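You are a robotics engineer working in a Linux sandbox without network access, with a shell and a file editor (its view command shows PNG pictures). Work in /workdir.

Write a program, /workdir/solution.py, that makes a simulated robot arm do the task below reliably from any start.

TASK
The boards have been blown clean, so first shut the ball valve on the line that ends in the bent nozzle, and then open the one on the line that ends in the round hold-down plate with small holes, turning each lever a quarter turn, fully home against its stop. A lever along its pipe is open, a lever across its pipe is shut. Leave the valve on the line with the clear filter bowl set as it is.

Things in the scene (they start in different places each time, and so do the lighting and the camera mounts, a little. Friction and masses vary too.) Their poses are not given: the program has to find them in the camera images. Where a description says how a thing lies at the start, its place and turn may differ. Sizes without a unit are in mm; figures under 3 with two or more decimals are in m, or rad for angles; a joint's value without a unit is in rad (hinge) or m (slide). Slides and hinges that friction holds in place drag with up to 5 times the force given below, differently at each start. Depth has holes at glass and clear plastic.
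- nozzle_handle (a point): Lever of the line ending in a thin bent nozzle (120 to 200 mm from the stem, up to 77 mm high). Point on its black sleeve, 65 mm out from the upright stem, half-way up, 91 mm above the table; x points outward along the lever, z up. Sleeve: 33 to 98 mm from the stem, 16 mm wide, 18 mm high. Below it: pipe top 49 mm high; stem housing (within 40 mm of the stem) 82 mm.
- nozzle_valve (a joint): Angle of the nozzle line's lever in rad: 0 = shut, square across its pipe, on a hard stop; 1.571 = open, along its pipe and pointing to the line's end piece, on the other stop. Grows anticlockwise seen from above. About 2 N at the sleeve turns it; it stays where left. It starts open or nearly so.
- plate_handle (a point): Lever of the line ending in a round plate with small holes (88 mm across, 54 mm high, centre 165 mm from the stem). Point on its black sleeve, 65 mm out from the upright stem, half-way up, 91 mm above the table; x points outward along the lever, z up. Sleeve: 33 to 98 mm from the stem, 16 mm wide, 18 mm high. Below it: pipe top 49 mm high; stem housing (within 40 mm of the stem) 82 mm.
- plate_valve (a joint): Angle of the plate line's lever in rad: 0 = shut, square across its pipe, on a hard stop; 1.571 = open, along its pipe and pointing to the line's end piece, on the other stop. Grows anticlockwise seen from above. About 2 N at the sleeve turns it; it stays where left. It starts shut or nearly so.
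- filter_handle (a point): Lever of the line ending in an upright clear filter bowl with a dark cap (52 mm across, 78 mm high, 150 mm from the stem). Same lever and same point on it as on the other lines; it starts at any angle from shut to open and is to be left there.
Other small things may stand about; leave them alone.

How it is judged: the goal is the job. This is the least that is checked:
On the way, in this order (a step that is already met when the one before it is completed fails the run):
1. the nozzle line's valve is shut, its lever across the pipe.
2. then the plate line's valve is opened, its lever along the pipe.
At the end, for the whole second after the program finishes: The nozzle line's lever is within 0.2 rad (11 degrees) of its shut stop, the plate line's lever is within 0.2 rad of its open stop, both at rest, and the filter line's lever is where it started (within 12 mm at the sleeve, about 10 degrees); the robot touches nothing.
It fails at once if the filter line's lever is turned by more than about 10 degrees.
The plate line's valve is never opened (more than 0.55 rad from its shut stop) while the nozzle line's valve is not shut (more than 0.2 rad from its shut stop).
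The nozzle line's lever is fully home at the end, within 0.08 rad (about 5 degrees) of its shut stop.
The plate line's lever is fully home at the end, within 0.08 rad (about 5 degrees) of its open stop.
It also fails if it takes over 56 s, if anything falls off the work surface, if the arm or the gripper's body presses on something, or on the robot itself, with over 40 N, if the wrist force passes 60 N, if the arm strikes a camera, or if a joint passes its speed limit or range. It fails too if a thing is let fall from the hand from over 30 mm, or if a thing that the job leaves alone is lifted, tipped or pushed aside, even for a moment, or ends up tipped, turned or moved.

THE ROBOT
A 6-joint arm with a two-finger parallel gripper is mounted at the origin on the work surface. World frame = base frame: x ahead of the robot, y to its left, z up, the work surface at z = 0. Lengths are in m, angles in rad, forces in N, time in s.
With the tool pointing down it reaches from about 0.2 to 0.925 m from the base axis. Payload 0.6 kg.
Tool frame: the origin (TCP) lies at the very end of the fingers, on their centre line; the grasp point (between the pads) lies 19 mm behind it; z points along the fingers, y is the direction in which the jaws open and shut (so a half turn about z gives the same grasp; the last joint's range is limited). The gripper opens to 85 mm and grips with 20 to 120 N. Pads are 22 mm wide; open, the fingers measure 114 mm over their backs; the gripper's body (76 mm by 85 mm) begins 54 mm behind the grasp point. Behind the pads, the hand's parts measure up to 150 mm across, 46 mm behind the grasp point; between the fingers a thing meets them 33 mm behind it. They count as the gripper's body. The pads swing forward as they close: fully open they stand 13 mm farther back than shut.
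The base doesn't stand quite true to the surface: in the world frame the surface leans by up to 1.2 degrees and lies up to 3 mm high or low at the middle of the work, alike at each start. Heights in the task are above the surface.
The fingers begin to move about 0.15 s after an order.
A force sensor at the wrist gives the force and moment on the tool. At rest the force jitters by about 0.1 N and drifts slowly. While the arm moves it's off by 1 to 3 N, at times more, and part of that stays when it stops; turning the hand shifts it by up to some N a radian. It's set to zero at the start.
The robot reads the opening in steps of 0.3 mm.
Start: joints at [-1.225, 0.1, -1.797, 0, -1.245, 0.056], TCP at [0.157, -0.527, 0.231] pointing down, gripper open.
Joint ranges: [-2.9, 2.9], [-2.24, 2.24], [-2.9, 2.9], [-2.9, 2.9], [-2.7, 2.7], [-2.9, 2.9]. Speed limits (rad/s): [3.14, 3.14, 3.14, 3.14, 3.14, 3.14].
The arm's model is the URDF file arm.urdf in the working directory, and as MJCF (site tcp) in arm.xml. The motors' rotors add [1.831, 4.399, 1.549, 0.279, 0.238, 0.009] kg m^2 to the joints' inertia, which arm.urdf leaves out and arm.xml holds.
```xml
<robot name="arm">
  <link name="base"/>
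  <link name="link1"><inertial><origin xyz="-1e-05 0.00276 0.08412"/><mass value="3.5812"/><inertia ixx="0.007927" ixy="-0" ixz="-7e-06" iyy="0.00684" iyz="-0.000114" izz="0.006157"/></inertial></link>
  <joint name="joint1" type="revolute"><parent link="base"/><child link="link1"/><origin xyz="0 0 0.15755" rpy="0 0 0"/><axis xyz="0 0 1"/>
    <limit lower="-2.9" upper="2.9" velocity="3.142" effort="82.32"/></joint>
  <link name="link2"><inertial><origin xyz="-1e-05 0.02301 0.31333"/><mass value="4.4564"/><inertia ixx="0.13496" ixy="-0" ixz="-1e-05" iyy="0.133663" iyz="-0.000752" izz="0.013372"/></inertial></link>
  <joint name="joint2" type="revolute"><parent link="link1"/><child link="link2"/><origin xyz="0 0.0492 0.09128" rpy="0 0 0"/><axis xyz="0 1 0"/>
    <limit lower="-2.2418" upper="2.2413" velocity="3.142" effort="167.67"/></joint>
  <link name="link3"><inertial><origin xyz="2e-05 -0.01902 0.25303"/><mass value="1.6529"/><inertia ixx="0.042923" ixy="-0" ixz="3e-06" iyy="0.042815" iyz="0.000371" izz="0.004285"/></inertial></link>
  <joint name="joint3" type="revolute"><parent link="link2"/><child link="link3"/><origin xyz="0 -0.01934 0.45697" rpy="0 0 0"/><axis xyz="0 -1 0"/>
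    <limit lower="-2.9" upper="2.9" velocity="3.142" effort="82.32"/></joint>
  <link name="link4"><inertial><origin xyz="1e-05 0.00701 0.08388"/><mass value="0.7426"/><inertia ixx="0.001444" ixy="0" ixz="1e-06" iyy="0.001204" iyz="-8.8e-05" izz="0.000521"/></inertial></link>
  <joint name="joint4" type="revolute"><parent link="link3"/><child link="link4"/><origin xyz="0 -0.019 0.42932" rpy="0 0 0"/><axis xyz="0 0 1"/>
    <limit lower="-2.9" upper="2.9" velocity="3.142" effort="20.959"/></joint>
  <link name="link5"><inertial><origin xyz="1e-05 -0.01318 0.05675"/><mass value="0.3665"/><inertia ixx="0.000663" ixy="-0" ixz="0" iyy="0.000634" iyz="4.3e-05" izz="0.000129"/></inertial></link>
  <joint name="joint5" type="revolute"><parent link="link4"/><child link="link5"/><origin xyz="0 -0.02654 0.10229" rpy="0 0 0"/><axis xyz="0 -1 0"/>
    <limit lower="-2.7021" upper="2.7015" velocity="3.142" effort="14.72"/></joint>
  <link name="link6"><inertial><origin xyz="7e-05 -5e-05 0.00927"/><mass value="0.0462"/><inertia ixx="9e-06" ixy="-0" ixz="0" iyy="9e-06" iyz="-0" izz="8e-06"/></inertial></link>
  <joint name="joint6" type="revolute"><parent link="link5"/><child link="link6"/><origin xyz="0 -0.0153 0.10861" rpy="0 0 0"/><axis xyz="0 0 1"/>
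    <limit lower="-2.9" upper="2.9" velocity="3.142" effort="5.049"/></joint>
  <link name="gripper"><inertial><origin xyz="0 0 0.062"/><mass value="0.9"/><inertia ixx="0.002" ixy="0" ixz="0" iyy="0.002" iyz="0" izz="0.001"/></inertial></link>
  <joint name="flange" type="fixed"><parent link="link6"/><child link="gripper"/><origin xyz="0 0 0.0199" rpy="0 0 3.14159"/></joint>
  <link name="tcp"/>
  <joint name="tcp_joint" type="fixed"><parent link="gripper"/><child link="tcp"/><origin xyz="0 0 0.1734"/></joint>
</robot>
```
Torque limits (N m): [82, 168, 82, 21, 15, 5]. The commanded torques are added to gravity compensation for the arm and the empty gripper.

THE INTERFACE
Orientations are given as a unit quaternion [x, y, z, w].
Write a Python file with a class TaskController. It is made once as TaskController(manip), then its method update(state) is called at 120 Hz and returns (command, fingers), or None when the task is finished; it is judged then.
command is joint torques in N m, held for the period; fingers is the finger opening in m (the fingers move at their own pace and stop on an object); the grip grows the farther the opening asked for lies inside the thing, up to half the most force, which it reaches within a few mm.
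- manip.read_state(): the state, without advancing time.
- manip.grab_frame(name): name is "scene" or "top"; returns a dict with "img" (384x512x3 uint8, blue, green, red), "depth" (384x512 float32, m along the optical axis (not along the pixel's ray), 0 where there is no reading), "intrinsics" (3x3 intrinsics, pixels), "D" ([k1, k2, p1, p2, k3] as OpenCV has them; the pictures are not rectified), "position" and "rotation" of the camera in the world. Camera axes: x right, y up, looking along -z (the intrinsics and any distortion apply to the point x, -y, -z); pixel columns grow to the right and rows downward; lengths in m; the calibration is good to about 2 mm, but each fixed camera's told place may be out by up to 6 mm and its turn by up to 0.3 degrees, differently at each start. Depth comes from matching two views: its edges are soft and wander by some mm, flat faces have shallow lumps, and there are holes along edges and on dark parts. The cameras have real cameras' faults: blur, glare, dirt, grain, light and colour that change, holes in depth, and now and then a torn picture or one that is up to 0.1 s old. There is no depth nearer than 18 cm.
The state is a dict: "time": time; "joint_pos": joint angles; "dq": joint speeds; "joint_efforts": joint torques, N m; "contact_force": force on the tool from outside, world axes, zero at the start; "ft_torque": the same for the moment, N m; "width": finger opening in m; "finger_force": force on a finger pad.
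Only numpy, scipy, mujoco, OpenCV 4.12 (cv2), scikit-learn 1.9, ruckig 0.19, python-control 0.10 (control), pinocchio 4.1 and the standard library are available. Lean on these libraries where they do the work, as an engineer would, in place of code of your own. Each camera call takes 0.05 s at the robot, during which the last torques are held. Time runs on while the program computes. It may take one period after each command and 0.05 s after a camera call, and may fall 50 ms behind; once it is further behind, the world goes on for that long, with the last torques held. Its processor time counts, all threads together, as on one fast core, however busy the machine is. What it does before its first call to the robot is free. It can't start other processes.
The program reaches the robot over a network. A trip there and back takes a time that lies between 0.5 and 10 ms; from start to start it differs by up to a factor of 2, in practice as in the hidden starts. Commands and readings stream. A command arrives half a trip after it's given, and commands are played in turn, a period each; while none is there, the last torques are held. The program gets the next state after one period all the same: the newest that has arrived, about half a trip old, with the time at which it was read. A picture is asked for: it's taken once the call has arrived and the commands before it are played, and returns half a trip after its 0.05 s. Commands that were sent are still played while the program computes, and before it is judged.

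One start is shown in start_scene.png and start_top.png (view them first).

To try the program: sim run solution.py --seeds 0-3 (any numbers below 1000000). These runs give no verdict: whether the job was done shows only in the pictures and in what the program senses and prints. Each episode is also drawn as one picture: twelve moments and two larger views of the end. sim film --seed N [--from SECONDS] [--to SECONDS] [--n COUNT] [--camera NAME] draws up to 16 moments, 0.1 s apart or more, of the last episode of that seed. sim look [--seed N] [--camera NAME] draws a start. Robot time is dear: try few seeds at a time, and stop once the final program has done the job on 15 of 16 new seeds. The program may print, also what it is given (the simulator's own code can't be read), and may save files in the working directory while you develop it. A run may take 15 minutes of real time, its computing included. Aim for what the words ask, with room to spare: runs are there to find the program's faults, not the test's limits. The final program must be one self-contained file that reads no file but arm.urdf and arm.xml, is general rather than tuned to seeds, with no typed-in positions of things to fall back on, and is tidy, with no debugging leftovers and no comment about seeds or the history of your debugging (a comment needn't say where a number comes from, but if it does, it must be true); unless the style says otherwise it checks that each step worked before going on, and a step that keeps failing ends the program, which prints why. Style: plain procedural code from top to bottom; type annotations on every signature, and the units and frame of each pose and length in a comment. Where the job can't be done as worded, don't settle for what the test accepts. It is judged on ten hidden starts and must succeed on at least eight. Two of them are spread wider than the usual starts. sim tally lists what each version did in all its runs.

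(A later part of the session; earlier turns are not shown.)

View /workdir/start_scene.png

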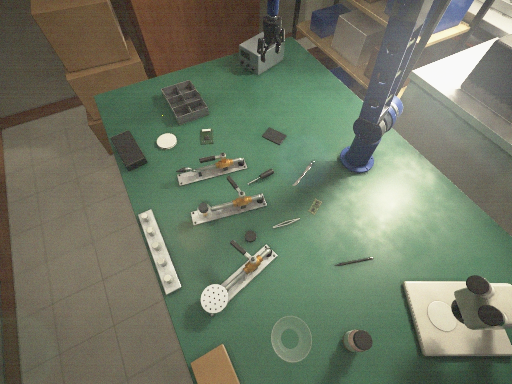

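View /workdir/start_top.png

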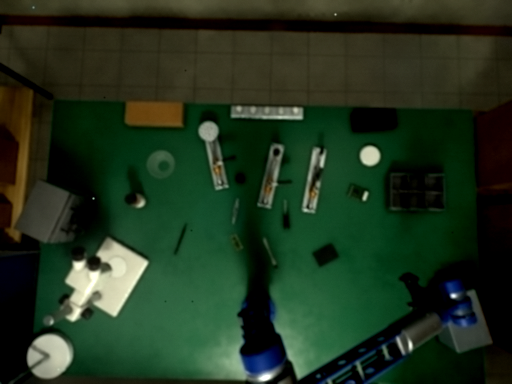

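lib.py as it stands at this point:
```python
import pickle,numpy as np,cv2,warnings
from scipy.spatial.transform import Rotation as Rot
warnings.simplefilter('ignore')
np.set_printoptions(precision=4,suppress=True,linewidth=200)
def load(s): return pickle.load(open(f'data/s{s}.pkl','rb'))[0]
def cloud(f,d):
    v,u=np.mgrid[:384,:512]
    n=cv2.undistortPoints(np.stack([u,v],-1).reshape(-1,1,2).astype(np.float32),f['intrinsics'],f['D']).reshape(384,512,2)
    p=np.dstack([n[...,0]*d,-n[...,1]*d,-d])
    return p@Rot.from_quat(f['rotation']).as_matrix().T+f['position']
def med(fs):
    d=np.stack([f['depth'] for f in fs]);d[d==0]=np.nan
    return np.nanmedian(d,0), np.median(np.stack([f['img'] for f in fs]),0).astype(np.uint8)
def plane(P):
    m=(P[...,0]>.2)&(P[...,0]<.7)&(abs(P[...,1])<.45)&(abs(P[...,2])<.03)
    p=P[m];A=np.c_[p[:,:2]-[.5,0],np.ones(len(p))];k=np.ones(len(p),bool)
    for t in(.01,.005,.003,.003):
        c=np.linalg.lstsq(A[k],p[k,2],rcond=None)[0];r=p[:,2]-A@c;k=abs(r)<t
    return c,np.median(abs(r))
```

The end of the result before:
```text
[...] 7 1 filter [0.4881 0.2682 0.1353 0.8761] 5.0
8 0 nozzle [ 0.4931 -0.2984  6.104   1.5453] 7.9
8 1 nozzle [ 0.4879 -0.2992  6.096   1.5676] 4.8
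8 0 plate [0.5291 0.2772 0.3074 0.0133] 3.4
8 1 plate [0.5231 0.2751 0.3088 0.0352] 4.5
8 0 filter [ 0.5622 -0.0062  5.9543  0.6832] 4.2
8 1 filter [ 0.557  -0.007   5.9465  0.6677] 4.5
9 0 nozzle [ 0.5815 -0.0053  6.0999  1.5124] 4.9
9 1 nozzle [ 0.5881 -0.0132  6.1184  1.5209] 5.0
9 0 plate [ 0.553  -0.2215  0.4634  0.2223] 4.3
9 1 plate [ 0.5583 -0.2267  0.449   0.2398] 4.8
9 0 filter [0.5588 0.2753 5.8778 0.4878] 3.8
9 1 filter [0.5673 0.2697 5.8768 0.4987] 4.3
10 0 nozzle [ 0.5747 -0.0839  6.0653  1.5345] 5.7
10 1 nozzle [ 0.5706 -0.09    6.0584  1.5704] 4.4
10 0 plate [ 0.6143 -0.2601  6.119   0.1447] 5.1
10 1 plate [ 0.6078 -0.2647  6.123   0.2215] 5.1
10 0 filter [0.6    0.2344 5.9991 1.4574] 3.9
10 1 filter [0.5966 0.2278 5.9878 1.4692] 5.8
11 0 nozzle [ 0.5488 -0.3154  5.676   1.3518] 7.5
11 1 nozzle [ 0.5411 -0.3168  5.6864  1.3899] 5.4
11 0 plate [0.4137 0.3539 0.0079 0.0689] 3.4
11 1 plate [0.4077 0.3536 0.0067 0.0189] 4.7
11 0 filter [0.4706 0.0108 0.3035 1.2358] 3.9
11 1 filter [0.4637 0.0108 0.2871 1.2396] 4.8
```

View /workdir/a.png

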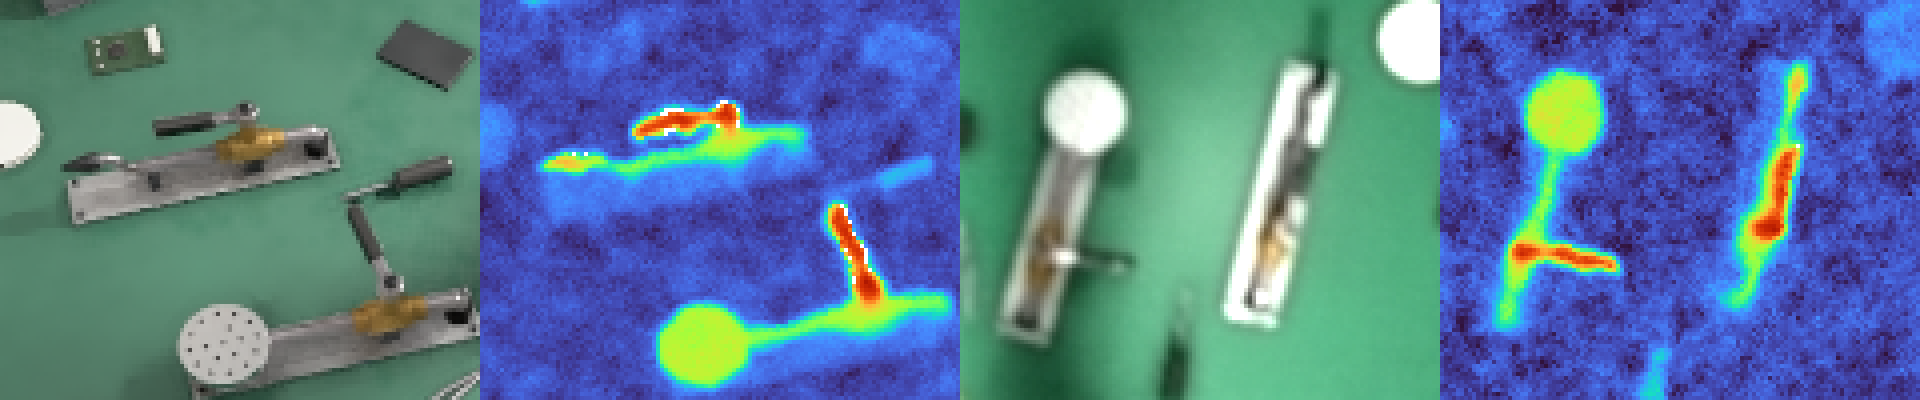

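```bash
cd /workdir; cat > solution.py <<'E'
"""Shut the nozzle line's ball valve, then open the hold-down plate line's.

The three lines are found by fitting a model of a line to the depth pictures of both cameras.
A lever is taken loosely between the pads, so that it can slide and an error in the stem's
place does no harm, and is led round its stem until the wrist feels the stop. After each
lever the arm clears the view and the cameras check the result.

Units are m, rad, N and s. The frames are:
  world    the robot's base frame.
  surface  world x and y, with the height above the work surface in place of z.
  line     origin on the stem at the surface, x along the pipe to the end piece, z up.
A hand pose is [x, y, z, yaw]: the TCP in the world frame, with the fingers pointing down,
and the heading of the tool's x axis. A line pose is [x, y, heading, angle]: the stem and the
pipe's heading in the world frame, and the valve's angle (0 shut, pi/2 open).
"""
from dataclasses import dataclass, field
from typing import Any, Callable, Generator, Optional

import cv2
import mujoco
import numpy as np
from ruckig import InputParameter, Ruckig, Trajectory
from scipy.optimize import least_squares, linear_sum_assignment
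from scipy.spatial.transform import Rotation
from scipy.special import expit

Command = tuple[np.ndarray, float]  # joint torques in N m, finger opening in m
Steps = Generator[Command, None, Any]
Part = tuple[float, float, float, float, bool]

# ---- The job ----
SHUT, OPEN = 0.0, np.pi / 2  # valve angles at the stops, rad
JOB = (("nozzle", SHUT), ("plate", OPEN))
TRIES = 3
LAST_START = 42.0  # s; a later try would not end within the time allowed
SEEN_HOME = 0.15  # rad; how near its stop the cameras must see a lever
FELT_HOME = 0.25  # rad; how near the expected angle the stop must be felt

# ---- A line as the depth cameras see it ----
# A part is a flat-topped capsule, listed from the lowest up: (from x, to x, radius, height,
# turns with the lever). m, line frame; x runs along the lever for a part that turns.
PIPEWORK: list[Part] = [
    (-0.071, 0.180, 0.028, 0.009, False),  # base strip
    (-0.073, 0.135, 0.0095, 0.046, False),  # pipe
    (-0.018, 0.018, 0.017, 0.050, False),  # valve body
]
END_PIECES: dict[str, Part] = {
    "nozzle": (0.152, 0.187, 0.009, 0.068, False),
    "plate": (0.165, 0.165, 0.044, 0.054, False),
    "filter": (0.150, 0.150, 0.021, 0.076, False),
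}
HANDLE: list[Part] = [
    (0.0, 0.0, 0.012, 0.080, False),  # stem housing
    (0.0, 0.090, 0.009, 0.096, True),  # lever
    (0.0, 0.0, 0.009, 0.103, False),  # nut
]
SURROUNDINGS: list[Part] = [  # the pixels that a fit looks at
    (-0.080, 0.170, 0.030, 0.040, False),
    (0.165, 0.165, 0.055, 0.060, False),
    (0.0, 0.100, 0.025, 0.095, True),
]
EDGE_BLUR = 0.0028  # m
MAX_MISFIT = 0.009  # m; mean height error of a fit that is still taken for a line
PICTURES = 5  # per camera and look
REACH = (0.2, 0.925)  # m from the base axis

# ---- The hand on a lever ----
HOLD_RADIUS = 0.072  # m from the stem to the middle of the pads
HOLD_HEIGHT = 0.080  # m, TCP above the surface
TRAVEL_HEIGHT = 0.170  # m, TCP above the surface
WIDE, NARROW = 0.042, 0.022  # m; finger openings, round a sleeve 0.016 wide
FREE_TURN = 0.17  # rad turned before the fingers narrow, so they can't jam the lever on its first stop
OVERTRAVEL = 0.5  # rad past the expected stop at which the search for it ends
TURN_SPEED = 0.5  # rad/s
STOP_FORCE = 21.0  # N against the turn; friction alone gives up to about 10
BUMP_FORCE = 10.0  # N on the way down

# ---- The servo ----
PERIOD = 1 / 120  # s
BANDWIDTH = 22.0  # rad/s
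INTEGRAL_RATE = 4.0  # 1/s
INTEGRAL_LIMIT = np.array([6.0, 8.0, 6.0, 2.0, 2.0, 0.6])  # N m


class Failure(Exception):
    """The job can't go on; the message says why."""


@dataclass
class View:
    """One camera's depth picture, in the surface frame."""

    frame: dict[str, Any]
    plane: np.ndarray  # the surface in the world frame: z = plane @ [x, y, 1], m
    height: np.ndarray  # per pixel, m above the surface; NaN without a reading
    foot: np.ndarray  # per pixel, x and y where its ray meets the surface, m
    slope: np.ndarray  # per pixel, its ray's change in x and y per unit of height


@dataclass
class Line:
    """A line as found by the cameras."""

    stem: np.ndarray  # where the stem's axis meets the surface; m, world frame
    heading: float  # of the pipe; rad, world frame
    angle: float  # of the valve, rad


@dataclass
class Robot:
    """The arm's model, its newest state and the servo's set point."""

    manip: Any
    model: mujoco.MjModel
    data: mujoco.MjData
    state: dict[str, Any]
    joints: np.ndarray  # set point, rad
    opening: float  # finger opening asked for, m
    speeds: np.ndarray = field(default_factory=lambda: np.zeros(6))  # of the set point, rad/s
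    integral: np.ndarray = field(default_factory=lambda: np.zeros(6))  # N m


def wrap(angle: float) -> float:
    """The same angle within -pi to pi, rad."""
    return (angle + np.pi) % (2 * np.pi) - np.pi


# ======================================= Seeing =======================================

def fit_surface(points: np.ndarray) -> np.ndarray:
    """The plane z = plane @ [x, y, 1] of the work surface among points (m, world frame)."""
    radius = np.hypot(points[:, 0], points[:, 1])
    near = points[(points[:, 0] > REACH[0]) & (radius < 0.8) & (np.abs(points[:, 2]) < 0.03)][::3]
    if len(near) < 500:
        raise Failure("a camera does not see the work surface")
    basis = np.column_stack([near[:, :2], np.ones(len(near))])
    keep = np.ones(len(near), bool)
    for tolerance in (0.010, 0.006, 0.005, 0.005):  # m
        plane = np.linalg.lstsq(basis[keep], near[keep, 2], rcond=None)[0]
        keep = np.abs(near[:, 2] - basis @ plane) < tolerance
    return plane


def make_view(frames: list[dict[str, Any]]) -> View:
    """Merge one camera's pictures; the median drops noise and torn ones."""
    frame = frames[0]
    depths = np.stack([f["depth"] for f in frames])
    depth = np.ma.median(np.ma.masked_less_equal(depths, 0), axis=0).filled(np.nan)  # m
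    rows, columns = np.indices(depth.shape, dtype=np.float32)
    pixels = np.dstack([columns, rows]).reshape(-1, 1, 2)
    flat = cv2.undistortPoints(pixels, frame["intrinsics"], frame["D"]).reshape(-1, 2)
    rays = np.column_stack([flat[:, 0], -flat[:, 1], -np.ones(len(flat))])  # camera frame
    rays = Rotation.from_quat(frame["rotation"]).apply(rays).reshape(*depth.shape, 3)  # world frame
    eye = np.asarray(frame["position"])  # m, world frame
    plane = fit_surface((eye + rays * depth[..., None]).reshape(-1, 3))
    eye_height = eye[2] - plane @ [eye[0], eye[1], 1]  # m above the surface
    climb = rays[..., 2] - rays[..., :2] @ plane[:2]
    slope = rays[..., :2] / climb[..., None]
    return View(frame, plane, eye_height + climb * depth, eye[:2] - slope * eye_height, slope)


def profile_misfit(view: View, stems: np.ndarray, headings: np.ndarray, profile: np.ndarray) -> np.ndarray:
    """Mean height error (m) of a profile laid out from each stem along each heading.

    stems are [x, y] (m) and headings rad, world frame; the profile's rows are the distance
    from the stem and the height above the surface (m).
    """
    ways = np.column_stack([np.cos(headings), np.sin(headings)])
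    xy = stems[:, None, None] + ways[None, :, None] * profile[:, :1]  # m, world frame
    z = profile[:, 1] + xy @ view.plane[:2] + view.plane[2]  # m, world frame
    points = np.concatenate([xy, z[..., None]], axis=-1) - view.frame["position"]
    points = points @ Rotation.from_quat(view.frame["rotation"]).as_matrix()  # m, camera frame
    lens = view.frame["intrinsics"]  # the distortion is well under a pixel and is left out here
    columns = np.rint(lens[0, 2] - lens[0, 0] * points[..., 0] / points[..., 2]).astype(int)
    rows = np.rint(lens[1, 2] + lens[1, 1] * points[..., 1] / points[..., 2]).astype(int)
    seen = view.height[rows.clip(0, view.height.shape[0] - 1), columns.clip(0, view.height.shape[1] - 1)]
    return np.nan_to_num(np.minimum(np.abs(seen - profile[:, 1]), 0.03), nan=0.015).mean(axis=-1)


def guess_lines(view: View, count: int) -> list[np.ndarray]:
    """Rough line poses, best first: everything at a lever's height is tried as a stem."""
    high = (view.height > 0.088) & (view.height < 0.115)  # m above the surface
    stems = view.foot[high] + view.slope[high] * view.height[high, None]  # m, world frame
    radius = np.hypot(stems[:, 0], stems[:, 1])
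    stems = stems[(radius > REACH[0]) & (radius < REACH[1])]
    stems = np.unique(np.rint(stems / 0.005), axis=0) * 0.005
    step, quarter = np.pi / 36, 18  # rad; steps in a quarter turn
    headings = np.arange(4 * quarter) * step
    # Profiles: [distance from the stem, height above the surface], m.
    lever = np.array([[x, 0.095] for x in np.linspace(0, 0.09, 7)])
    pipe = [[x, 0.046] for x in (-0.070, -0.058, -0.045, 0.110, 0.120)]
    ends = [[[x, top] for x in (start, (start + end) / 2, end)] for start, end, _, top, _ in END_PIECES.values()]
    lever_misfit = profile_misfit(view, stems, headings, lever)
    by_angle = np.stack([np.roll(lever_misfit, quarter - k, axis=1) for k in range(quarter + 1)], axis=-1)
    misfit = np.min([profile_misfit(view, stems, headings, np.array(pipe + end)) for end in ends], axis=0)
    misfit += by_angle.min(axis=-1)
    guesses = []
    while len(guesses) < count and np.isfinite(misfit).any():
        i, j = np.unravel_index(misfit.argmin(), misfit.shape)
        guesses.append(np.array([*stems[i], headings[j], by_angle[i, j].argmin() * step]))
        misfit[np.linalg.norm(stems - stems[i], axis=1) < 0.05] = np.inf
    return guesses


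def part_distance(part: Part, pose: np.ndarray, foot: np.ndarray, slope: np.ndarray) -> np.ndarray:
    """How far (m) each ray passes outside the top of a part of the line at this line pose."""
    start, end, radius, top, turns = part
    heading = pose[2] + (pose[3] - OPEN if turns else 0.0)
    cos, sin = np.cos(heading), np.sin(heading)
    offset = foot + slope * top - pose[:2]  # m from the stem, world axes
    along = offset[:, 0] * cos + offset[:, 1] * sin
    across = offset[:, 1] * cos - offset[:, 0] * sin
    return np.hypot(along - along.clip(start, end), across) - radius


def height_errors(pose: np.ndarray, kind: str, foot: np.ndarray, slope: np.ndarray, seen: np.ndarray) -> np.ndarray:
    """The height that each ray would see on a line of this kind and line pose, less that seen (m)."""
    height = np.zeros(len(foot))
    for part in [*PIPEWORK, END_PIECES[kind], *HANDLE]:
        height += expit(-part_distance(part, pose, foot, slope) / EDGE_BLUR) * (part[3] - height)
    return height - seen


def fit_kinds(view: View, guess: np.ndarray) -> tuple[np.ndarray, np.ndarray]:
    """Refine a line pose as each kind of line; returns the line poses and their misfits (m)."""
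    offset = view.foot - guess[:2]
    near = np.isfinite(view.height) & (np.hypot(offset[..., 0], offset[..., 1]) < 0.35)  # m
    foot, slope, seen = view.foot[near], view.slope[near], view.height[near]
    used = np.any([part_distance(part, guess, foot, slope) < 0 for part in SURROUNDINGS], axis=0)
    if used.sum() < 200:
        return np.tile(guess, (len(END_PIECES), 1)), np.ones(len(END_PIECES))
    fits = [
        least_squares(height_errors, guess, args=(kind, foot[used], slope[used], seen[used]), loss="soft_l1",
                      f_scale=0.008, x_scale=[0.01, 0.01, 0.1, 0.1], max_nfev=15, ftol=1e-3)
        for kind in END_PIECES
    ]
    return np.array([fit.x for fit in fits]), np.array([np.abs(fit.fun).mean() for fit in fits])


def find_lines(views: list[View]) -> dict[str, Line]:
    """The three lines by kind. Each camera has its own mounting error, so each is fitted alone."""
    guesses: list[np.ndarray] = []
    for view in views:
        for guess in guess_lines(view, count=4):
            if all(np.linalg.norm(guess[:2] - g[:2]) > 0.03 or abs(wrap(guess[2] - g[2])) > 0.3 for g in guesses):
                guesses.append(guess)
    if len(guesses) < len(END_PIECES):
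        raise Failure("fewer than three levers are in view")
    fits = [[fit_kinds(view, guess) for view in views] for guess in guesses]
    poses = np.array([[pose for pose, _ in row] for row in fits])  # guess, view, kind, line pose
    misfits = np.array([[misfit for _, misfit in row] for row in fits]).mean(axis=1)  # guess, kind
    # Guesses that share a lever are the same line; only the best fitting one stands.
    kept: list[int] = []
    for i in np.argsort(misfits.min(axis=1)):
        if all(np.linalg.norm(poses[i, 0, 0, :2] - poses[k, 0, 0, :2]) > 0.10 for k in kept):
            kept.append(i)
    if len(kept) < len(END_PIECES):
        raise Failure("fewer than three lines are in view")
    plane = np.mean([view.plane for view in views], axis=0)
    lines = {}
    for row, column in zip(*linear_sum_assignment(misfits[kept])):
        kind, per_view = list(END_PIECES)[column], poses[kept[row], :, column]
        if misfits[kept[row], column] > MAX_MISFIT:
            raise Failure(f"nothing in view fits the {kind} line")
        if (np.ptp(per_view, axis=0) > [0.03, 0.03, 0.2, 0.3]).any():
            raise Failure(f"the cameras disagree about the {kind} line")
        x, y, heading, angle = per_view.mean(axis=0)
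        lines[kind] = Line(np.array([x, y, plane @ [x, y, 1]]), wrap(heading), angle)
    return lines


def look(robot: Robot) -> Generator[Command, None, dict[str, Line]]:
    """Find the lines. Torques are held meanwhile, so the arm rests on gravity compensation alone."""
    for tries_left in reversed(range(TRIES)):
        yield np.zeros(6), robot.opening
        try:
            frames = [[robot.manip.grab_frame(name) for _ in range(PICTURES)] for name in ("scene", "top")]
            lines = find_lines([make_view(pictures) for pictures in frames])
            break
        except Failure as failure:
            if not tries_left:
                raise
            print(f"looking again: {failure}")
    for _ in range(3):
        yield np.zeros(6), robot.opening
    robot.joints = np.array(robot.state["joint_pos"])
    robot.integral[:] = 0
    print(f"{robot.state['time']:.1f} s, valve angles seen:",
          ", ".join(f"{kind} {lines[kind].angle:.2f}" for kind in END_PIECES))
    return lines


# ======================================= Moving =======================================

def tcp_frame(robot: Robot, joints: np.ndarray) -> tuple[np.ndarray, np.ndarray]:
    """The TCP's position (m) and rotation matrix in the world frame at these joint angles (rad)."""
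    robot.data.qpos[:] = joints
    mujoco.mj_kinematics(robot.model, robot.data)
    site = robot.data.site("tcp")
    return site.xpos.copy(), site.xmat.reshape(3, 3).copy()


def hand_pose(robot: Robot, joints: np.ndarray) -> np.ndarray:
    """The hand pose at these joint angles (rad)."""
    position, rotation = tcp_frame(robot, joints)
    return np.array([*position, np.arctan2(rotation[1, 0], rotation[0, 0])])


def solve_joints(robot: Robot, pose: np.ndarray, joints: np.ndarray) -> np.ndarray:
    """The joint angles (rad) for a hand pose, by Newton steps from joint angles nearby."""
    cos, sin = np.cos(pose[3]), np.sin(pose[3])
    wanted = np.array([[cos, sin, 0], [sin, -cos, 0], [0, 0, -1]])
    jacobian = np.zeros((6, 6))
    for _ in range(60):
        position, rotation = tcp_frame(robot, joints)
        error = np.concatenate([pose[:3] - position, Rotation.from_matrix(wanted @ rotation.T).as_rotvec()])
        if np.linalg.norm(error) < 1e-7:
            return joints
        mujoco.mj_comPos(robot.model, robot.data)
        mujoco.mj_jacSite(robot.model, robot.data, jacobian[:3], jacobian[3:], robot.model.site("tcp").id)
        step = np.linalg.solve(jacobian, error)
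        joints = joints + step / max(1.0, np.abs(step).max() / 0.2)
    raise Failure(f"the hand can't reach {pose[:3].round(3)}")


def servo(robot: Robot, joints: np.ndarray) -> Command:
    """Move the set point on to these joint angles (rad) and give this period's command."""
    speeds = (joints - robot.joints) / PERIOD
    accelerations = (speeds - robot.speeds) / PERIOD
    error = robot.joints - robot.state["joint_pos"]
    speed_error = robot.speeds - robot.state["dq"]
    robot.joints, robot.speeds = joints, speeds
    robot.data.qpos[:], robot.data.qvel[:] = robot.state["joint_pos"], speeds
    mujoco.mj_forward(robot.model, robot.data)
    spring, damper = np.zeros(6), np.zeros(6)  # N m
    mujoco.mj_mulM(robot.model, robot.data, spring, BANDWIDTH**2 * error)
    mujoco.mj_mulM(robot.model, robot.data, damper, accelerations + 1.6 * BANDWIDTH * speed_error)
    robot.integral = np.clip(robot.integral + INTEGRAL_RATE * PERIOD * spring, -INTEGRAL_LIMIT, INTEGRAL_LIMIT)
    return spring + damper + robot.integral + robot.data.qfrc_bias, robot.opening


def ramp(distance: float, speed: float, acceleration: float) -> np.ndarray:
    """The share (0 to 1) of a distance (m or rad) covered after each period of a smooth move."""
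    distance = max(distance, 1e-4)
    request, trajectory = InputParameter(1), Trajectory(1)
    request.current_position, request.target_position = [0.0], [distance]
    request.max_velocity, request.max_acceleration, request.max_jerk = [speed], [acceleration], [8 * acceleration]
    Ruckig(1).calculate(request, trajectory)
    times = np.arange(1, trajectory.duration / PERIOD + 1) * PERIOD
    return np.array([trajectory.at_time(t)[0][0] for t in times]) / distance


def hold(robot: Robot, duration: float) -> Generator[Command, None, np.ndarray]:
    """Hold the set point for a time (s); returns the wrist force at the end (N, world axes)."""
    robot.speeds = np.zeros(6)
    forces = []
    for _ in range(round(duration / PERIOD)):
        yield servo(robot, robot.joints)
        forces.append(robot.state["contact_force"])
    return np.mean(forces[-8:], axis=0)


def move_joints(robot: Robot, goal: np.ndarray) -> Steps:
    """Move in joint space to the goal (rad)."""
    start = robot.joints
    for share in ramp(np.abs(goal - start).max(), speed=1.4, acceleration=3.0):
        yield servo(robot, start + share * (goal - start))


def move_straight(robot: Robot, goal: np.ndarray, speed: float,
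                  blocked: Optional[Callable[[], bool]] = None) -> Generator[Command, None, bool]:
    """Move the TCP straight to the goal (m, world frame) at a speed (m/s); False if blocked."""
    start = hand_pose(robot, robot.joints)
    way = np.append(goal - start[:3], 0.0)
    for share in ramp(np.linalg.norm(way), speed, acceleration=0.8):
        yield servo(robot, solve_joints(robot, start + share * way, robot.joints))
        if blocked is not None and blocked():
            robot.speeds = np.zeros(6)
            return False
    return True


# =================================== Turning a lever ===================================

def lever_pose(line: Line, angle: float, height: float, flip: float) -> np.ndarray:
    """The hand pose on a lever at a valve angle (rad), at a height (m) above the surface.

    flip (0 or pi rad) picks one of the two ways in which the hand fits the lever.
    """
    heading = line.heading + angle - OPEN  # of the lever; rad, world frame
    position = line.stem + [HOLD_RADIUS * np.cos(heading), HOLD_RADIUS * np.sin(heading), height]
    return np.array([*position, heading + flip])


def plan_approach(robot: Robot, line: Line, goal: float) -> tuple[np.ndarray, float]:
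    """The joint angles (rad) above the lever, and the flip that keeps the last joint nearest mid-range."""
    start = robot.joints.copy()
    start[0] = np.arctan2(line.stem[1], line.stem[0])
    options = []
    for flip in (0.0, np.pi):
        halfway = solve_joints(robot, lever_pose(line, (line.angle + goal) / 2, TRAVEL_HEIGHT, flip), start)
        halfway[5] = wrap(halfway[5])
        options.append((halfway, flip))
    halfway, flip = min(options, key=lambda option: abs(option[0][5]))
    return solve_joints(robot, lever_pose(line, line.angle, TRAVEL_HEIGHT, flip), halfway), flip


def lead_lever(robot: Robot, line: Line, goal: float, flip: float) -> Generator[Command, None, Optional[str]]:
    """Lead the lever between the pads to its stop at the goal angle (rad); returns what went wrong, or None."""
    sense = 1.0 if goal == OPEN else -1.0
    sweep = sense * (goal - line.angle) + OVERTRAVEL  # rad
    rest_force = yield from hold(robot, 0.15)
    resistance = 0.0  # N against the turn, smoothed
    for turned in sweep * ramp(sweep, TURN_SPEED, acceleration=2.0):
        if turned > FREE_TURN:
            robot.opening = NARROW
        angle = line.angle + sense * turned
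        yield servo(robot, solve_joints(robot, lever_pose(line, angle, HOLD_HEIGHT, flip), robot.joints))
        offset = hand_pose(robot, robot.state["joint_pos"])[:2] - line.stem[:2]  # m from the stem, world axes
        forward = sense * np.array([-offset[1], offset[0], 0.0]) / np.linalg.norm(offset)
        force = robot.state["contact_force"] - rest_force
        resistance += 0.4 * (-force @ forward - resistance)
        if resistance > STOP_FORCE:
            robot.speeds = np.zeros(6)
            felt = goal + wrap(np.arctan2(offset[1], offset[0]) - line.heading + OPEN - goal)  # valve angle, rad
            print(f"{robot.state['time']:.1f} s, stop felt at {felt:.2f} rad")
            return None if abs(felt - goal) < FELT_HOME else "the hand was stopped away from the lever's stop"
        if np.linalg.norm(force) > 1.7 * STOP_FORCE:
            robot.speeds = np.zeros(6)
            return "the hand caught on something"
    return "no stop was felt"


def turn_valve(robot: Robot, line: Line, goal: float) -> Generator[Command, None, Optional[str]]:
    """Turn a lever to its stop at the goal angle (rad) and rise off it; returns what went wrong, or None."""
    above, flip = plan_approach(robot, line, goal)
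    robot.opening = WIDE
    yield from move_joints(robot, above)
    rest_force = yield from hold(robot, 0.3)
    astride = yield from move_straight(
        robot, lever_pose(line, line.angle, HOLD_HEIGHT, flip)[:3], speed=0.07,
        blocked=lambda: np.linalg.norm(robot.state["contact_force"] - rest_force) > BUMP_FORCE)
    if astride:
        trouble = yield from lead_lever(robot, line, goal, flip)
        # Take the load off and open, so that neither pad touches the lever as the hand rises.
        robot.opening = WIDE
        robot.integral[:] = 0
        yield from move_joints(robot, np.array(robot.state["joint_pos"]))
        yield from hold(robot, 0.4)
    else:
        trouble = "the fingers bumped into something on the way down"
    x, y = hand_pose(robot, robot.joints)[:2]  # m, world frame
    yield from move_straight(robot, np.array([x, y, line.stem[2] + TRAVEL_HEIGHT]), speed=0.2)
    return trouble


def do_job(robot: Robot) -> Steps:
    """Turn the valves in order; the next is touched only when this one was felt and seen to be home."""
    out_of_view = robot.joints.copy()  # rad
    lines = yield from look(robot)
    for kind, goal in JOB:
        for _ in range(TRIES):
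            if robot.state["time"] > LAST_START:
                raise Failure(f"no time is left for the {kind} line's valve")
            trouble = yield from turn_valve(robot, lines[kind], goal)
            yield from move_joints(robot, out_of_view)
            yield from hold(robot, 0.3)
            lines = yield from look(robot)
            if trouble is None and abs(lines[kind].angle - goal) > SEEN_HOME:
                trouble = "the cameras see the lever off its stop"
            if trouble is None:
                break
            print(f"{kind} line: {trouble}")
        else:
            raise Failure(f"the {kind} line's lever was not brought home in {TRIES} tries")
    print("done: the nozzle line is shut and the plate line is open")


class TaskController:
    """Plays the job one period at a time."""

    def __init__(self, manip: Any) -> None:
        model = mujoco.MjModel.from_xml_path("arm.xml")
        model.opt.gravity[:] = 0  # the robot adds gravity compensation itself
        state = manip.read_state()
        self.robot = Robot(manip, model, mujoco.MjData(model), state, np.array(state["joint_pos"]), WIDE)
        self.steps = do_job(self.robot)

    def update(self, state: dict[str, Any]) -> Optional[Command]:
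        self.robot.state = state
        try:
            return next(self.steps, None)
        except Failure as failure:
            print(f"giving up: {failure}")
            return None
E
cat > off.py <<'E'
from lib import *
import solution as S,time,sys,glob
orig=S.linear_sum_assignment
def lsa(m): print((m*1000).round(1).tolist()); return orig(m)
S.linear_sum_assignment=lsa
for s in range(12):
    fr=load(s);t=time.process_time();vs=[S.make_view(fr[c::2]) for c in(0,1)];t1=time.process_time();L=S.find_lines(vs)
    print(s,round(t1-t,2),round(time.process_time()-t1,2),{k:(l.stem,round(float(l.heading),2),round(float(l.angle),2)) for k,l in L.items()})
E
OMP_NUM_THREADS=1 python off.py
cat > logger.txt <<'E'

import pickle as _p, time as _t
_Base=TaskController; _fl=find_lines; _L=[]
def find_lines(v):
    _L.append([[ (x.frame,x.height) for x in v],None]); r=_fl(v); _L[-1][1]={k:(l.stem,l.heading,l.angle) for k,l in r.items()}; return r
class TaskController(_Base):
    log=[]
    def update(s,st):
        r=super().update(st)
        s.log.append(np.r_[st['time'],st['joint_pos'],s.robot.joints,st['contact_force'],st['width'],st['finger_force'],r[0] if r else np.zeros(6),st['dq']])
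        if r is None: _p.dump((np.array(s.log),_L),open('/workdir/data/log_%d.pkl'%_t.time_ns(),'wb'))
        return r
E
```

```text
[[6.6, 11.0, 4.4], [4.4, 13.0, 7.6], [11.3, 4.5, 11.0], [519.3, 515.5, 518.3], [519.6, 515.7, 518.8], [519.3, 515.9, 518.6]]
0 0.34 1.14 {'filter': (array([0.59  , 0.2978, 0.0003]), -0.4, 0.26), 'nozzle': (array([ 0.4756,  0.0817, -0.0004]), 0.47, 1.53), 'plate': (array([ 0.489 , -0.122 , -0.0001]), -0.48, 0.0)}
[[6.2, 11.1, 3.9], [11.9, 4.6, 11.9], [5.6, 12.6, 8.2], [518.9, 515.0, 518.0], [518.5, 515.3, 517.9], [520.7, 516.6, 519.9], [519.0, 517.5, 517.4]]
1 0.18 0.98 {'filter': (array([ 0.5587,  0.2936, -0.0039]), -0.03, 0.7), 'plate': (array([ 0.4364,  0.062 , -0.0053]), 0.51, 0.16), 'nozzle': (array([ 0.4681, -0.3696, -0.0052]), 0.04, 1.45)}
[[11.5, 4.2, 11.3], [4.3, 12.2, 7.0], [7.6, 10.6, 4.9], [518.8, 515.1, 518.1], [519.0, 515.5, 518.3], [517.4, 516.0, 515.6]]
2 0.15 0.89 {'plate': (array([0.6137, 0.3258, 0.0013]), -0.22, 0.15), 'nozzle': (array([ 0.4401,  0.0608, -0.0006]), -0.14, 1.46), 'filter': (array([ 0.516 , -0.2449,  0.0006]), -0.4, 1.0)}
[[6.5, 13.6, 4.1], [10.6, 4.3, 10.2], [5.5, 11.9, 8.1], [518.8, 515.4, 518.1], [518.9, 515.6, 517.7], [519.2, 515.7, 518.6], [518.3, 516.6, 516.5]]
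3 0.15 0.91 {'filter': (array([ 0.4732,  0.2644, -0.0049]), 0.17, 1.52), 'plate': (array([ 0.4854,  0.008 , -0.0032]), -0.27, 0.13), 'nozzle': (array([ 0.5113, -0.2494, -0.0013]), -0.24, 1.52)}
[[10.9, 4.0, 10.6], [5.2, 13.6, 8.3], [8.1, 10.5, 5.4], [518.7, 515.4, 518.0], [519.2, 515.6, 518.5], [519.1, 515.7, 518.5]]
4 0.16 1.07 {'plate': (array([0.633 , 0.1316, 0.0029]), -0.02, 0.17), 'nozzle': (array([ 0.5166, -0.0581,  0.0025]), 0.18, 1.58), 'filter': (array([ 0.5675, -0.2772,  0.0036]), 0.04, 0.58)}
[[4.0, 12.7, 7.0], [6.8, 11.3, 4.4], [11.8, 4.5, 11.5], [518.3, 514.9, 517.6], [519.5, 515.4, 518.7], [517.3, 515.8, 515.5], [518.6, 515.7, 517.6]]
5 0.15 0.9 {'nozzle': (array([ 0.4567,  0.3732, -0.0001]), -0.3, 1.55), 'filter': (array([0.4852, 0.0082, 0.0016]), -0.02, 1.34), 'plate': (array([ 0.5697, -0.275 ,  0.0035]), 0.27, 0.2)}
[[4.4, 12.8, 7.3], [7.2, 11.0, 4.7], [11.8, 5.6, 11.7], [518.3, 515.0, 517.7], [518.9, 516.1, 517.8]]
6 0.16 1.16 {'nozzle': (array([ 0.4845,  0.3331, -0.0029]), -0.24, 1.54), 'filter': (array([ 0.5818,  0.0297, -0.    ]), 0.46, 0.09), 'plate': (array([ 0.545 , -0.3841,  0.0019]), -0.05, 0.16)}
[[4.4, 13.7, 7.2], [6.7, 11.4, 4.4], [11.6, 4.6, 11.2], [518.7, 515.4, 518.0], [520.5, 516.4, 519.7], [520.6, 516.4, 519.7]]
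7 0.16 1.4 {'nozzle': (array([0.4917, 0.1191, 0.0002]), 0.42, 1.48), 'filter': (array([ 0.4886,  0.272 , -0.0003]), 0.14, 0.87), 'plate': (array([ 0.5667, -0.1584,  0.002 ]), -0.11, 0.11)}
[[11.4, 3.8, 11.3], [6.9, 10.3, 4.3], [6.3, 13.8, 8.9], [517.4, 515.7, 515.6], [519.1, 515.8, 518.5], [519.4, 515.9, 518.7], [521.1, 517.1, 520.3]]
8 0.21 0.99 {'plate': (array([ 0.5263,  0.2762, -0.0033]), 0.31, 0.02), 'filter': (array([ 0.5596, -0.0067, -0.0014]), -0.33, 0.67), 'nozzle': (array([ 0.4905, -0.299 , -0.0007]), -0.18, 1.55)}
[[6.5, 10.7, 4.1], [11.2, 4.4, 11.3], [5.0, 13.3, 8.2], [518.4, 514.9, 517.3], [518.6, 515.1, 517.9], [518.7, 517.0, 516.8], [521.0, 518.2, 520.2]]
9 0.16 0.89 {'filter': (array([0.563 , 0.2725, 0.0005]), -0.41, 0.49), 'plate': (array([ 0.5557, -0.2242,  0.0013]), 0.46, 0.23), 'nozzle': (array([ 0.5848, -0.0094,  0.0013]), -0.17, 1.52)}
[[7.2, 12.4, 4.9], [11.9, 5.0, 11.4], [5.1, 12.8, 8.0], [518.5, 515.4, 517.3], [519.1, 515.6, 518.4]]
10 0.16 0.84 {'filter': (array([ 0.5983,  0.231 , -0.0025]), -0.29, 1.46), 'plate': (array([ 0.6111, -0.2625, -0.002 ]), -0.16, 0.18), 'nozzle': (array([ 0.5727, -0.087 , -0.0026]), -0.22, 1.55)}
[[11.7, 4.1, 11.5], [7.0, 11.5, 4.4], [6.4, 12.9, 8.7], [517.9, 514.7, 517.3], [519.9, 515.8, 519.1], [518.2, 516.7, 516.4]]
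11 0.16 1.01 {'plate': (array([ 0.4107,  0.3537, -0.001 ]), 0.01, 0.04), 'filter': (array([0.4672, 0.0107, 0.0008]), 0.3, 1.24), 'nozzle': (array([ 0.5449, -0.3163,  0.0026]), -0.6, 1.37)}
```

```bash
cd /workdir; cat > off2.py <<'E'
from lib import *
import solution as S
for s in (1,3,8):
    fr=load(s);vs=[S.make_view(fr[c::2]) for c in(0,1)]
    for v in vs: print(s,np.array(S.guess_lines(v,6)))
E
python off2.py
```

```text
1 [[-0.45    0.065   1.5708  1.4835]
 [-0.445   0.285   4.7124  1.4835]
 [-0.45   -0.025   1.5708  1.5708]
 [-0.445   0.13    1.5708  1.5708]
 [-0.445   0.235   1.5708  1.5708]
 [-0.445  -0.085   1.5708  1.5708]]
1 [[ 0.55    0.3     6.1959  0.7854]
 [ 0.435   0.065   0.5236  0.0873]
 [ 0.465  -0.37    0.0873  1.3963]
 [ 0.345   0.83    5.9341  1.5708]
 [ 0.475   0.775   2.8798  1.3963]
 [ 0.415   0.805   2.7925  1.5708]]
3 [[-0.45    0.32    4.7124  1.5708]
 [-0.445   0.05    4.7124  1.4835]
 [-0.45    0.1     1.5708  1.5708]
 [-0.45    0.21    1.5708  1.5708]
 [-0.445  -0.06    1.5708  1.5708]
 [-0.45   -0.12    1.5708  1.4835]]
3 [[ 0.465   0.255   0.1745  1.5708]
 [ 0.485  -0.      5.9341  0.1745]
 [ 0.505  -0.255   6.0214  1.5708]
 [ 0.35    0.82    5.9341  1.5708]
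 [ 0.435   0.78    2.7053  1.5708]
 [ 0.485   0.77    2.9671  1.3963]]
8 [[-0.45   -0.105   1.5708  1.5708]
 [-0.45    0.03    4.7124  1.5708]
 [-0.45    0.12    1.5708  1.5708]
 [-0.45    0.225   4.7124  1.5708]
 [-0.45    0.17    1.5708  1.5708]
 [-0.445   0.36    4.7124  1.5708]]
8 [[ 0.56   -0.01    5.9341  0.6981]
 [ 0.49   -0.3     6.1087  1.5708]
 [ 0.52    0.28    0.3491  0.    ]
 [ 0.35    0.82    5.9341  1.4835]
 [ 0.575  -0.32    2.8798  1.5708]
 [ 0.295   0.845   5.8469  1.5708]]
```

```bash
cd /workdir; python - <<'E'
s=open('solution.py').read()
s=s.replace('''everything at a lever's height is tried as a stem."""
    high = (view.height > 0.088) & (view.height < 0.115)  # m above the surface
''','''everything narrow at a lever's height is tried as a stem."""
    ridge = white_tophat(np.nan_to_num(view.height).clip(0), size=13)  # m above what is round about
    high = (view.height > 0.088) & (view.height < 0.115) & (ridge > 0.045)
''').replace("from scipy.optimize","from scipy.ndimage import white_tophat\nfrom scipy.optimize")
open('solution.py','w').write(s)
E
python off2.py; OMP_NUM_THREADS=1 python off.py | cut -c1-200
cat > r.sh <<'E'
cat solution.py logger.txt > dev.py
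for s in "$@"; do sim run dev.py --seeds $s-$s; mv data/log_* data/run$s.pkl; done
E
sh r.sh 0
```

```text
1 [[ 0.56    0.29    0.      0.6981]
 [ 0.44    0.065   0.5236  0.0873]
 [ 0.47   -0.37    0.      1.4835]
 [ 0.14   -0.87    1.9199  1.3963]
 [ 0.035  -0.755   3.4907  1.309 ]
 [ 0.105  -0.725   4.9742  1.5708]]
1 [[ 0.55    0.3     6.1959  0.7854]
 [ 0.435   0.065   0.5236  0.0873]
 [ 0.465  -0.37    0.0873  1.3963]
 [-0.105  -0.8     1.3963  0.6109]
 [ 0.615   0.23    3.927   0.    ]
 [ 0.08   -0.905   3.5779  1.3963]]
3 [[ 0.48    0.015   6.0214  0.1745]
 [ 0.475   0.27    0.1745  1.4835]
 [ 0.51   -0.24    6.0214  1.4835]
 [ 0.145  -0.88    1.8326  1.4835]
 [ 0.105  -0.72    4.9742  1.5708]
 [-0.66   -0.34    3.5779  1.5708]]
3 [[ 0.465   0.255   0.1745  1.5708]
 [ 0.485  -0.      5.9341  0.1745]
 [ 0.505  -0.255   6.0214  1.5708]
 [ 0.59   -0.275   2.8798  1.5708]
 [ 0.555   0.27    3.3161  1.4835]
 [ 0.29    0.87    5.6723  1.0472]]
8 [[ 0.565  -0.01    5.9341  0.6981]
 [ 0.53    0.28    0.2618  0.    ]
 [ 0.49   -0.305   6.1087  1.5708]
 [ 0.145  -0.875   1.8326  1.5708]
 [ 0.1    -0.73    4.9742  1.5708]
 [ 0.58   -0.32    2.8798  1.5708]]
8 [[ 0.56   -0.01    5.9341  0.6981]
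 [ 0.49   -0.3     6.1087  1.5708]
 [ 0.52    0.28    0.3491  0.    ]
 [ 0.575  -0.32    2.8798  1.5708]
 [ 0.295   0.845   5.8469  1.5708]
 [-0.11   -0.82    1.5708  0.6981]]
[[6.5, 10.9, 4.3], [11.2, 4.5, 10.8], [4.6, 13.5, 7.8], [234.0, 228.0, 231.8]]
0 0.19 0.84 {'filter': (array([0.59  , 0.2979, 0.0003]), -0.4, 0.26), 'plate': (array([ 0.4892, -0.1223, -0.0001]), -0.48, -0.0), 'nozzle': (array([ 0.4756,  0.0818, -0.0004]), 0.47, 1.53)}
[[6.2, 11.2, 3.9], [11.9, 4.7, 11.9], [5.7, 12.2, 8.3], [123.3, 116.8, 122.5], [222.6, 216.3, 220.4]]
1 0.17 0.83 {'filter': (array([ 0.5587,  0.2936, -0.0039]), -0.03, 0.7), 'plate': (array([ 0.4363,  0.0619, -0.0053]), 0.51, 0.16), 'nozzle': (array([ 0.4681, -0.3696, -0.0052]), 0.04, 1.45)}
[[11.0, 4.0, 10.7], [4.3, 12.3, 7.1], [7.6, 10.6, 4.8], [233.5, 227.5, 231.4]]
2 0.16 0.89 {'plate': (array([0.6137, 0.3258, 0.0013]), -0.22, 0.15), 'nozzle': (array([ 0.4401,  0.0608, -0.0006]), -0.14, 1.46), 'filter': (array([ 0.516 , -0.2449,  0.0006]), -0.4, 1.0)}
[[6.5, 11.7, 4.1], [12.1, 4.5, 11.7], [5.4, 11.9, 8.0], [203.2, 198.4, 201.4]]
3 0.22 0.92 {'filter': (array([ 0.4731,  0.2644, -0.0049]), 0.17, 1.52), 'plate': (array([ 0.4852,  0.0081, -0.0032]), -0.27, 0.12), 'nozzle': (array([ 0.5113, -0.2488, -0.0013]), -0.24, 1.52)}
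[[11.1, 4.0, 10.8], [5.2, 13.5, 8.3], [8.1, 10.8, 5.4], [202.6, 198.3, 201.0]]
4 0.2 0.87 {'plate': (array([0.6329, 0.1316, 0.0029]), -0.02, 0.17), 'nozzle': (array([ 0.5166, -0.0581,  0.0025]), 0.18, 1.58), 'filter': (array([ 0.5675, -0.2772,  0.0036]), 0.04, 0.58)}
[[4.1, 13.1, 7.0], [6.7, 11.0, 4.4], [12.0, 4.5, 11.7], [216.9, 211.3, 214.7]]
5 0.23 1.08 {'nozzle': (array([ 0.4567,  0.3732, -0.0001]), -0.3, 1.55), 'filter': (array([0.4853, 0.0082, 0.0016]), -0.02, 1.34), 'plate': (array([ 0.5697, -0.275 ,  0.0035]), 0.27, 0.2)}
[[4.4, 12.7, 7.3], [7.1, 11.7, 4.7], [11.8, 5.4, 11.7], [204.1, 200.2, 202.2]]
6 0.18 0.91 {'nozzle': (array([ 0.4845,  0.3332, -0.0029]), -0.24, 1.54), 'filter': (array([ 0.5817,  0.0296, -0.    ]), 0.46, 0.09), 'plate': (array([ 0.545 , -0.384 ,  0.0019]), -0.06, 0.17)}
[[6.7, 11.2, 4.4], [4.4, 13.8, 7.2], [11.5, 4.6, 11.1]]
7 0.16 1.03 {'filter': (array([ 0.4887,  0.272 , -0.0003]), 0.14, 0.87), 'nozzle': (array([0.4918, 0.1191, 0.0002]), 0.42, 1.48), 'plate': (array([ 0.5667, -0.1584,  0.002 ]), -0.11, 0.11)}
[[11.8, 3.9, 11.7], [6.9, 10.4, 4.3], [6.3, 13.4, 8.9], [201.5, 197.0, 199.6]]
8 0.22 0.81 {'plate': (array([ 0.5261,  0.2761, -0.0033]), 0.31, 0.02), 'filter': (array([ 0.5596, -0.0066, -0.0014]), -0.33, 0.67), 'nozzle': (array([ 0.4904, -0.299 , -0.0007]), -0.18, 1.55)}
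[[6.4, 10.8, 4.1], [11.5, 4.5, 11.6], [4.9, 12.7, 8.1], [233.2, 227.2, 231.1]]
9 0.17 0.91 {'filter': (array([0.563 , 0.2725, 0.0005]), -0.41, 0.49), 'plate': (array([ 0.5557, -0.2242,  0.0013]), 0.46, 0.23), 'nozzle': (array([ 0.5848, -0.0093,  0.0013]), -0.17, 1.52)}
[[7.1, 11.6, 4.9], [11.9, 5.0, 11.4], [5.1, 12.8, 8.0]]
10 0.17 1.25 {'filter': (array([ 0.5983,  0.231 , -0.0025]), -0.29, 1.46), 'plate': (array([ 0.6111, -0.2625, -0.002 ]), -0.16, 0.18), 'nozzle': (array([ 0.5727, -0.087 , -0.0026]), -0.22, 1.55)}
[[11.7, 4.1, 11.4], [7.0, 11.4, 4.4], [6.4, 12.8, 8.7], [204.3, 200.0, 203.1], [506.8, 506.8, 506.8]]
11 0.36 1.1 {'plate': (array([ 0.4108,  0.3537, -0.001 ]), 0.01, 0.04), 'filter': (array([0.4672, 0.0107, 0.0008]), 0.3, 1.24), 'nozzle': (array([ 0.545 , -0.3163,  0.0026]), -0.6, 1.37)}
seed 0: ran (25.38 s, 1.29 s of it while the program computed)
  peaks (forces smoothed over 0.04 s; joint_speed as a share of its limit): {'wrist_N': 20.44, 'joint_speed': 0.45}
  printed:
    1.1 s, valve angles seen: nozzle 1.52, plate 0.00, filter 0.26
    8.1 s, stop felt at -0.02 rad
    12.7 s, valve angles seen: nozzle 0.01, plate 0.01, filter 0.27
    20.0 s, stop felt at 1.60 rad
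    24.1 s, valve angles seen: nozzle -0.01, plate 1.57, filter 0.27
    done: the nozzle line is shut and the plate line is open
seed 0 drawn, picture: /workdir/pics/film_13_0.png
1 run
```

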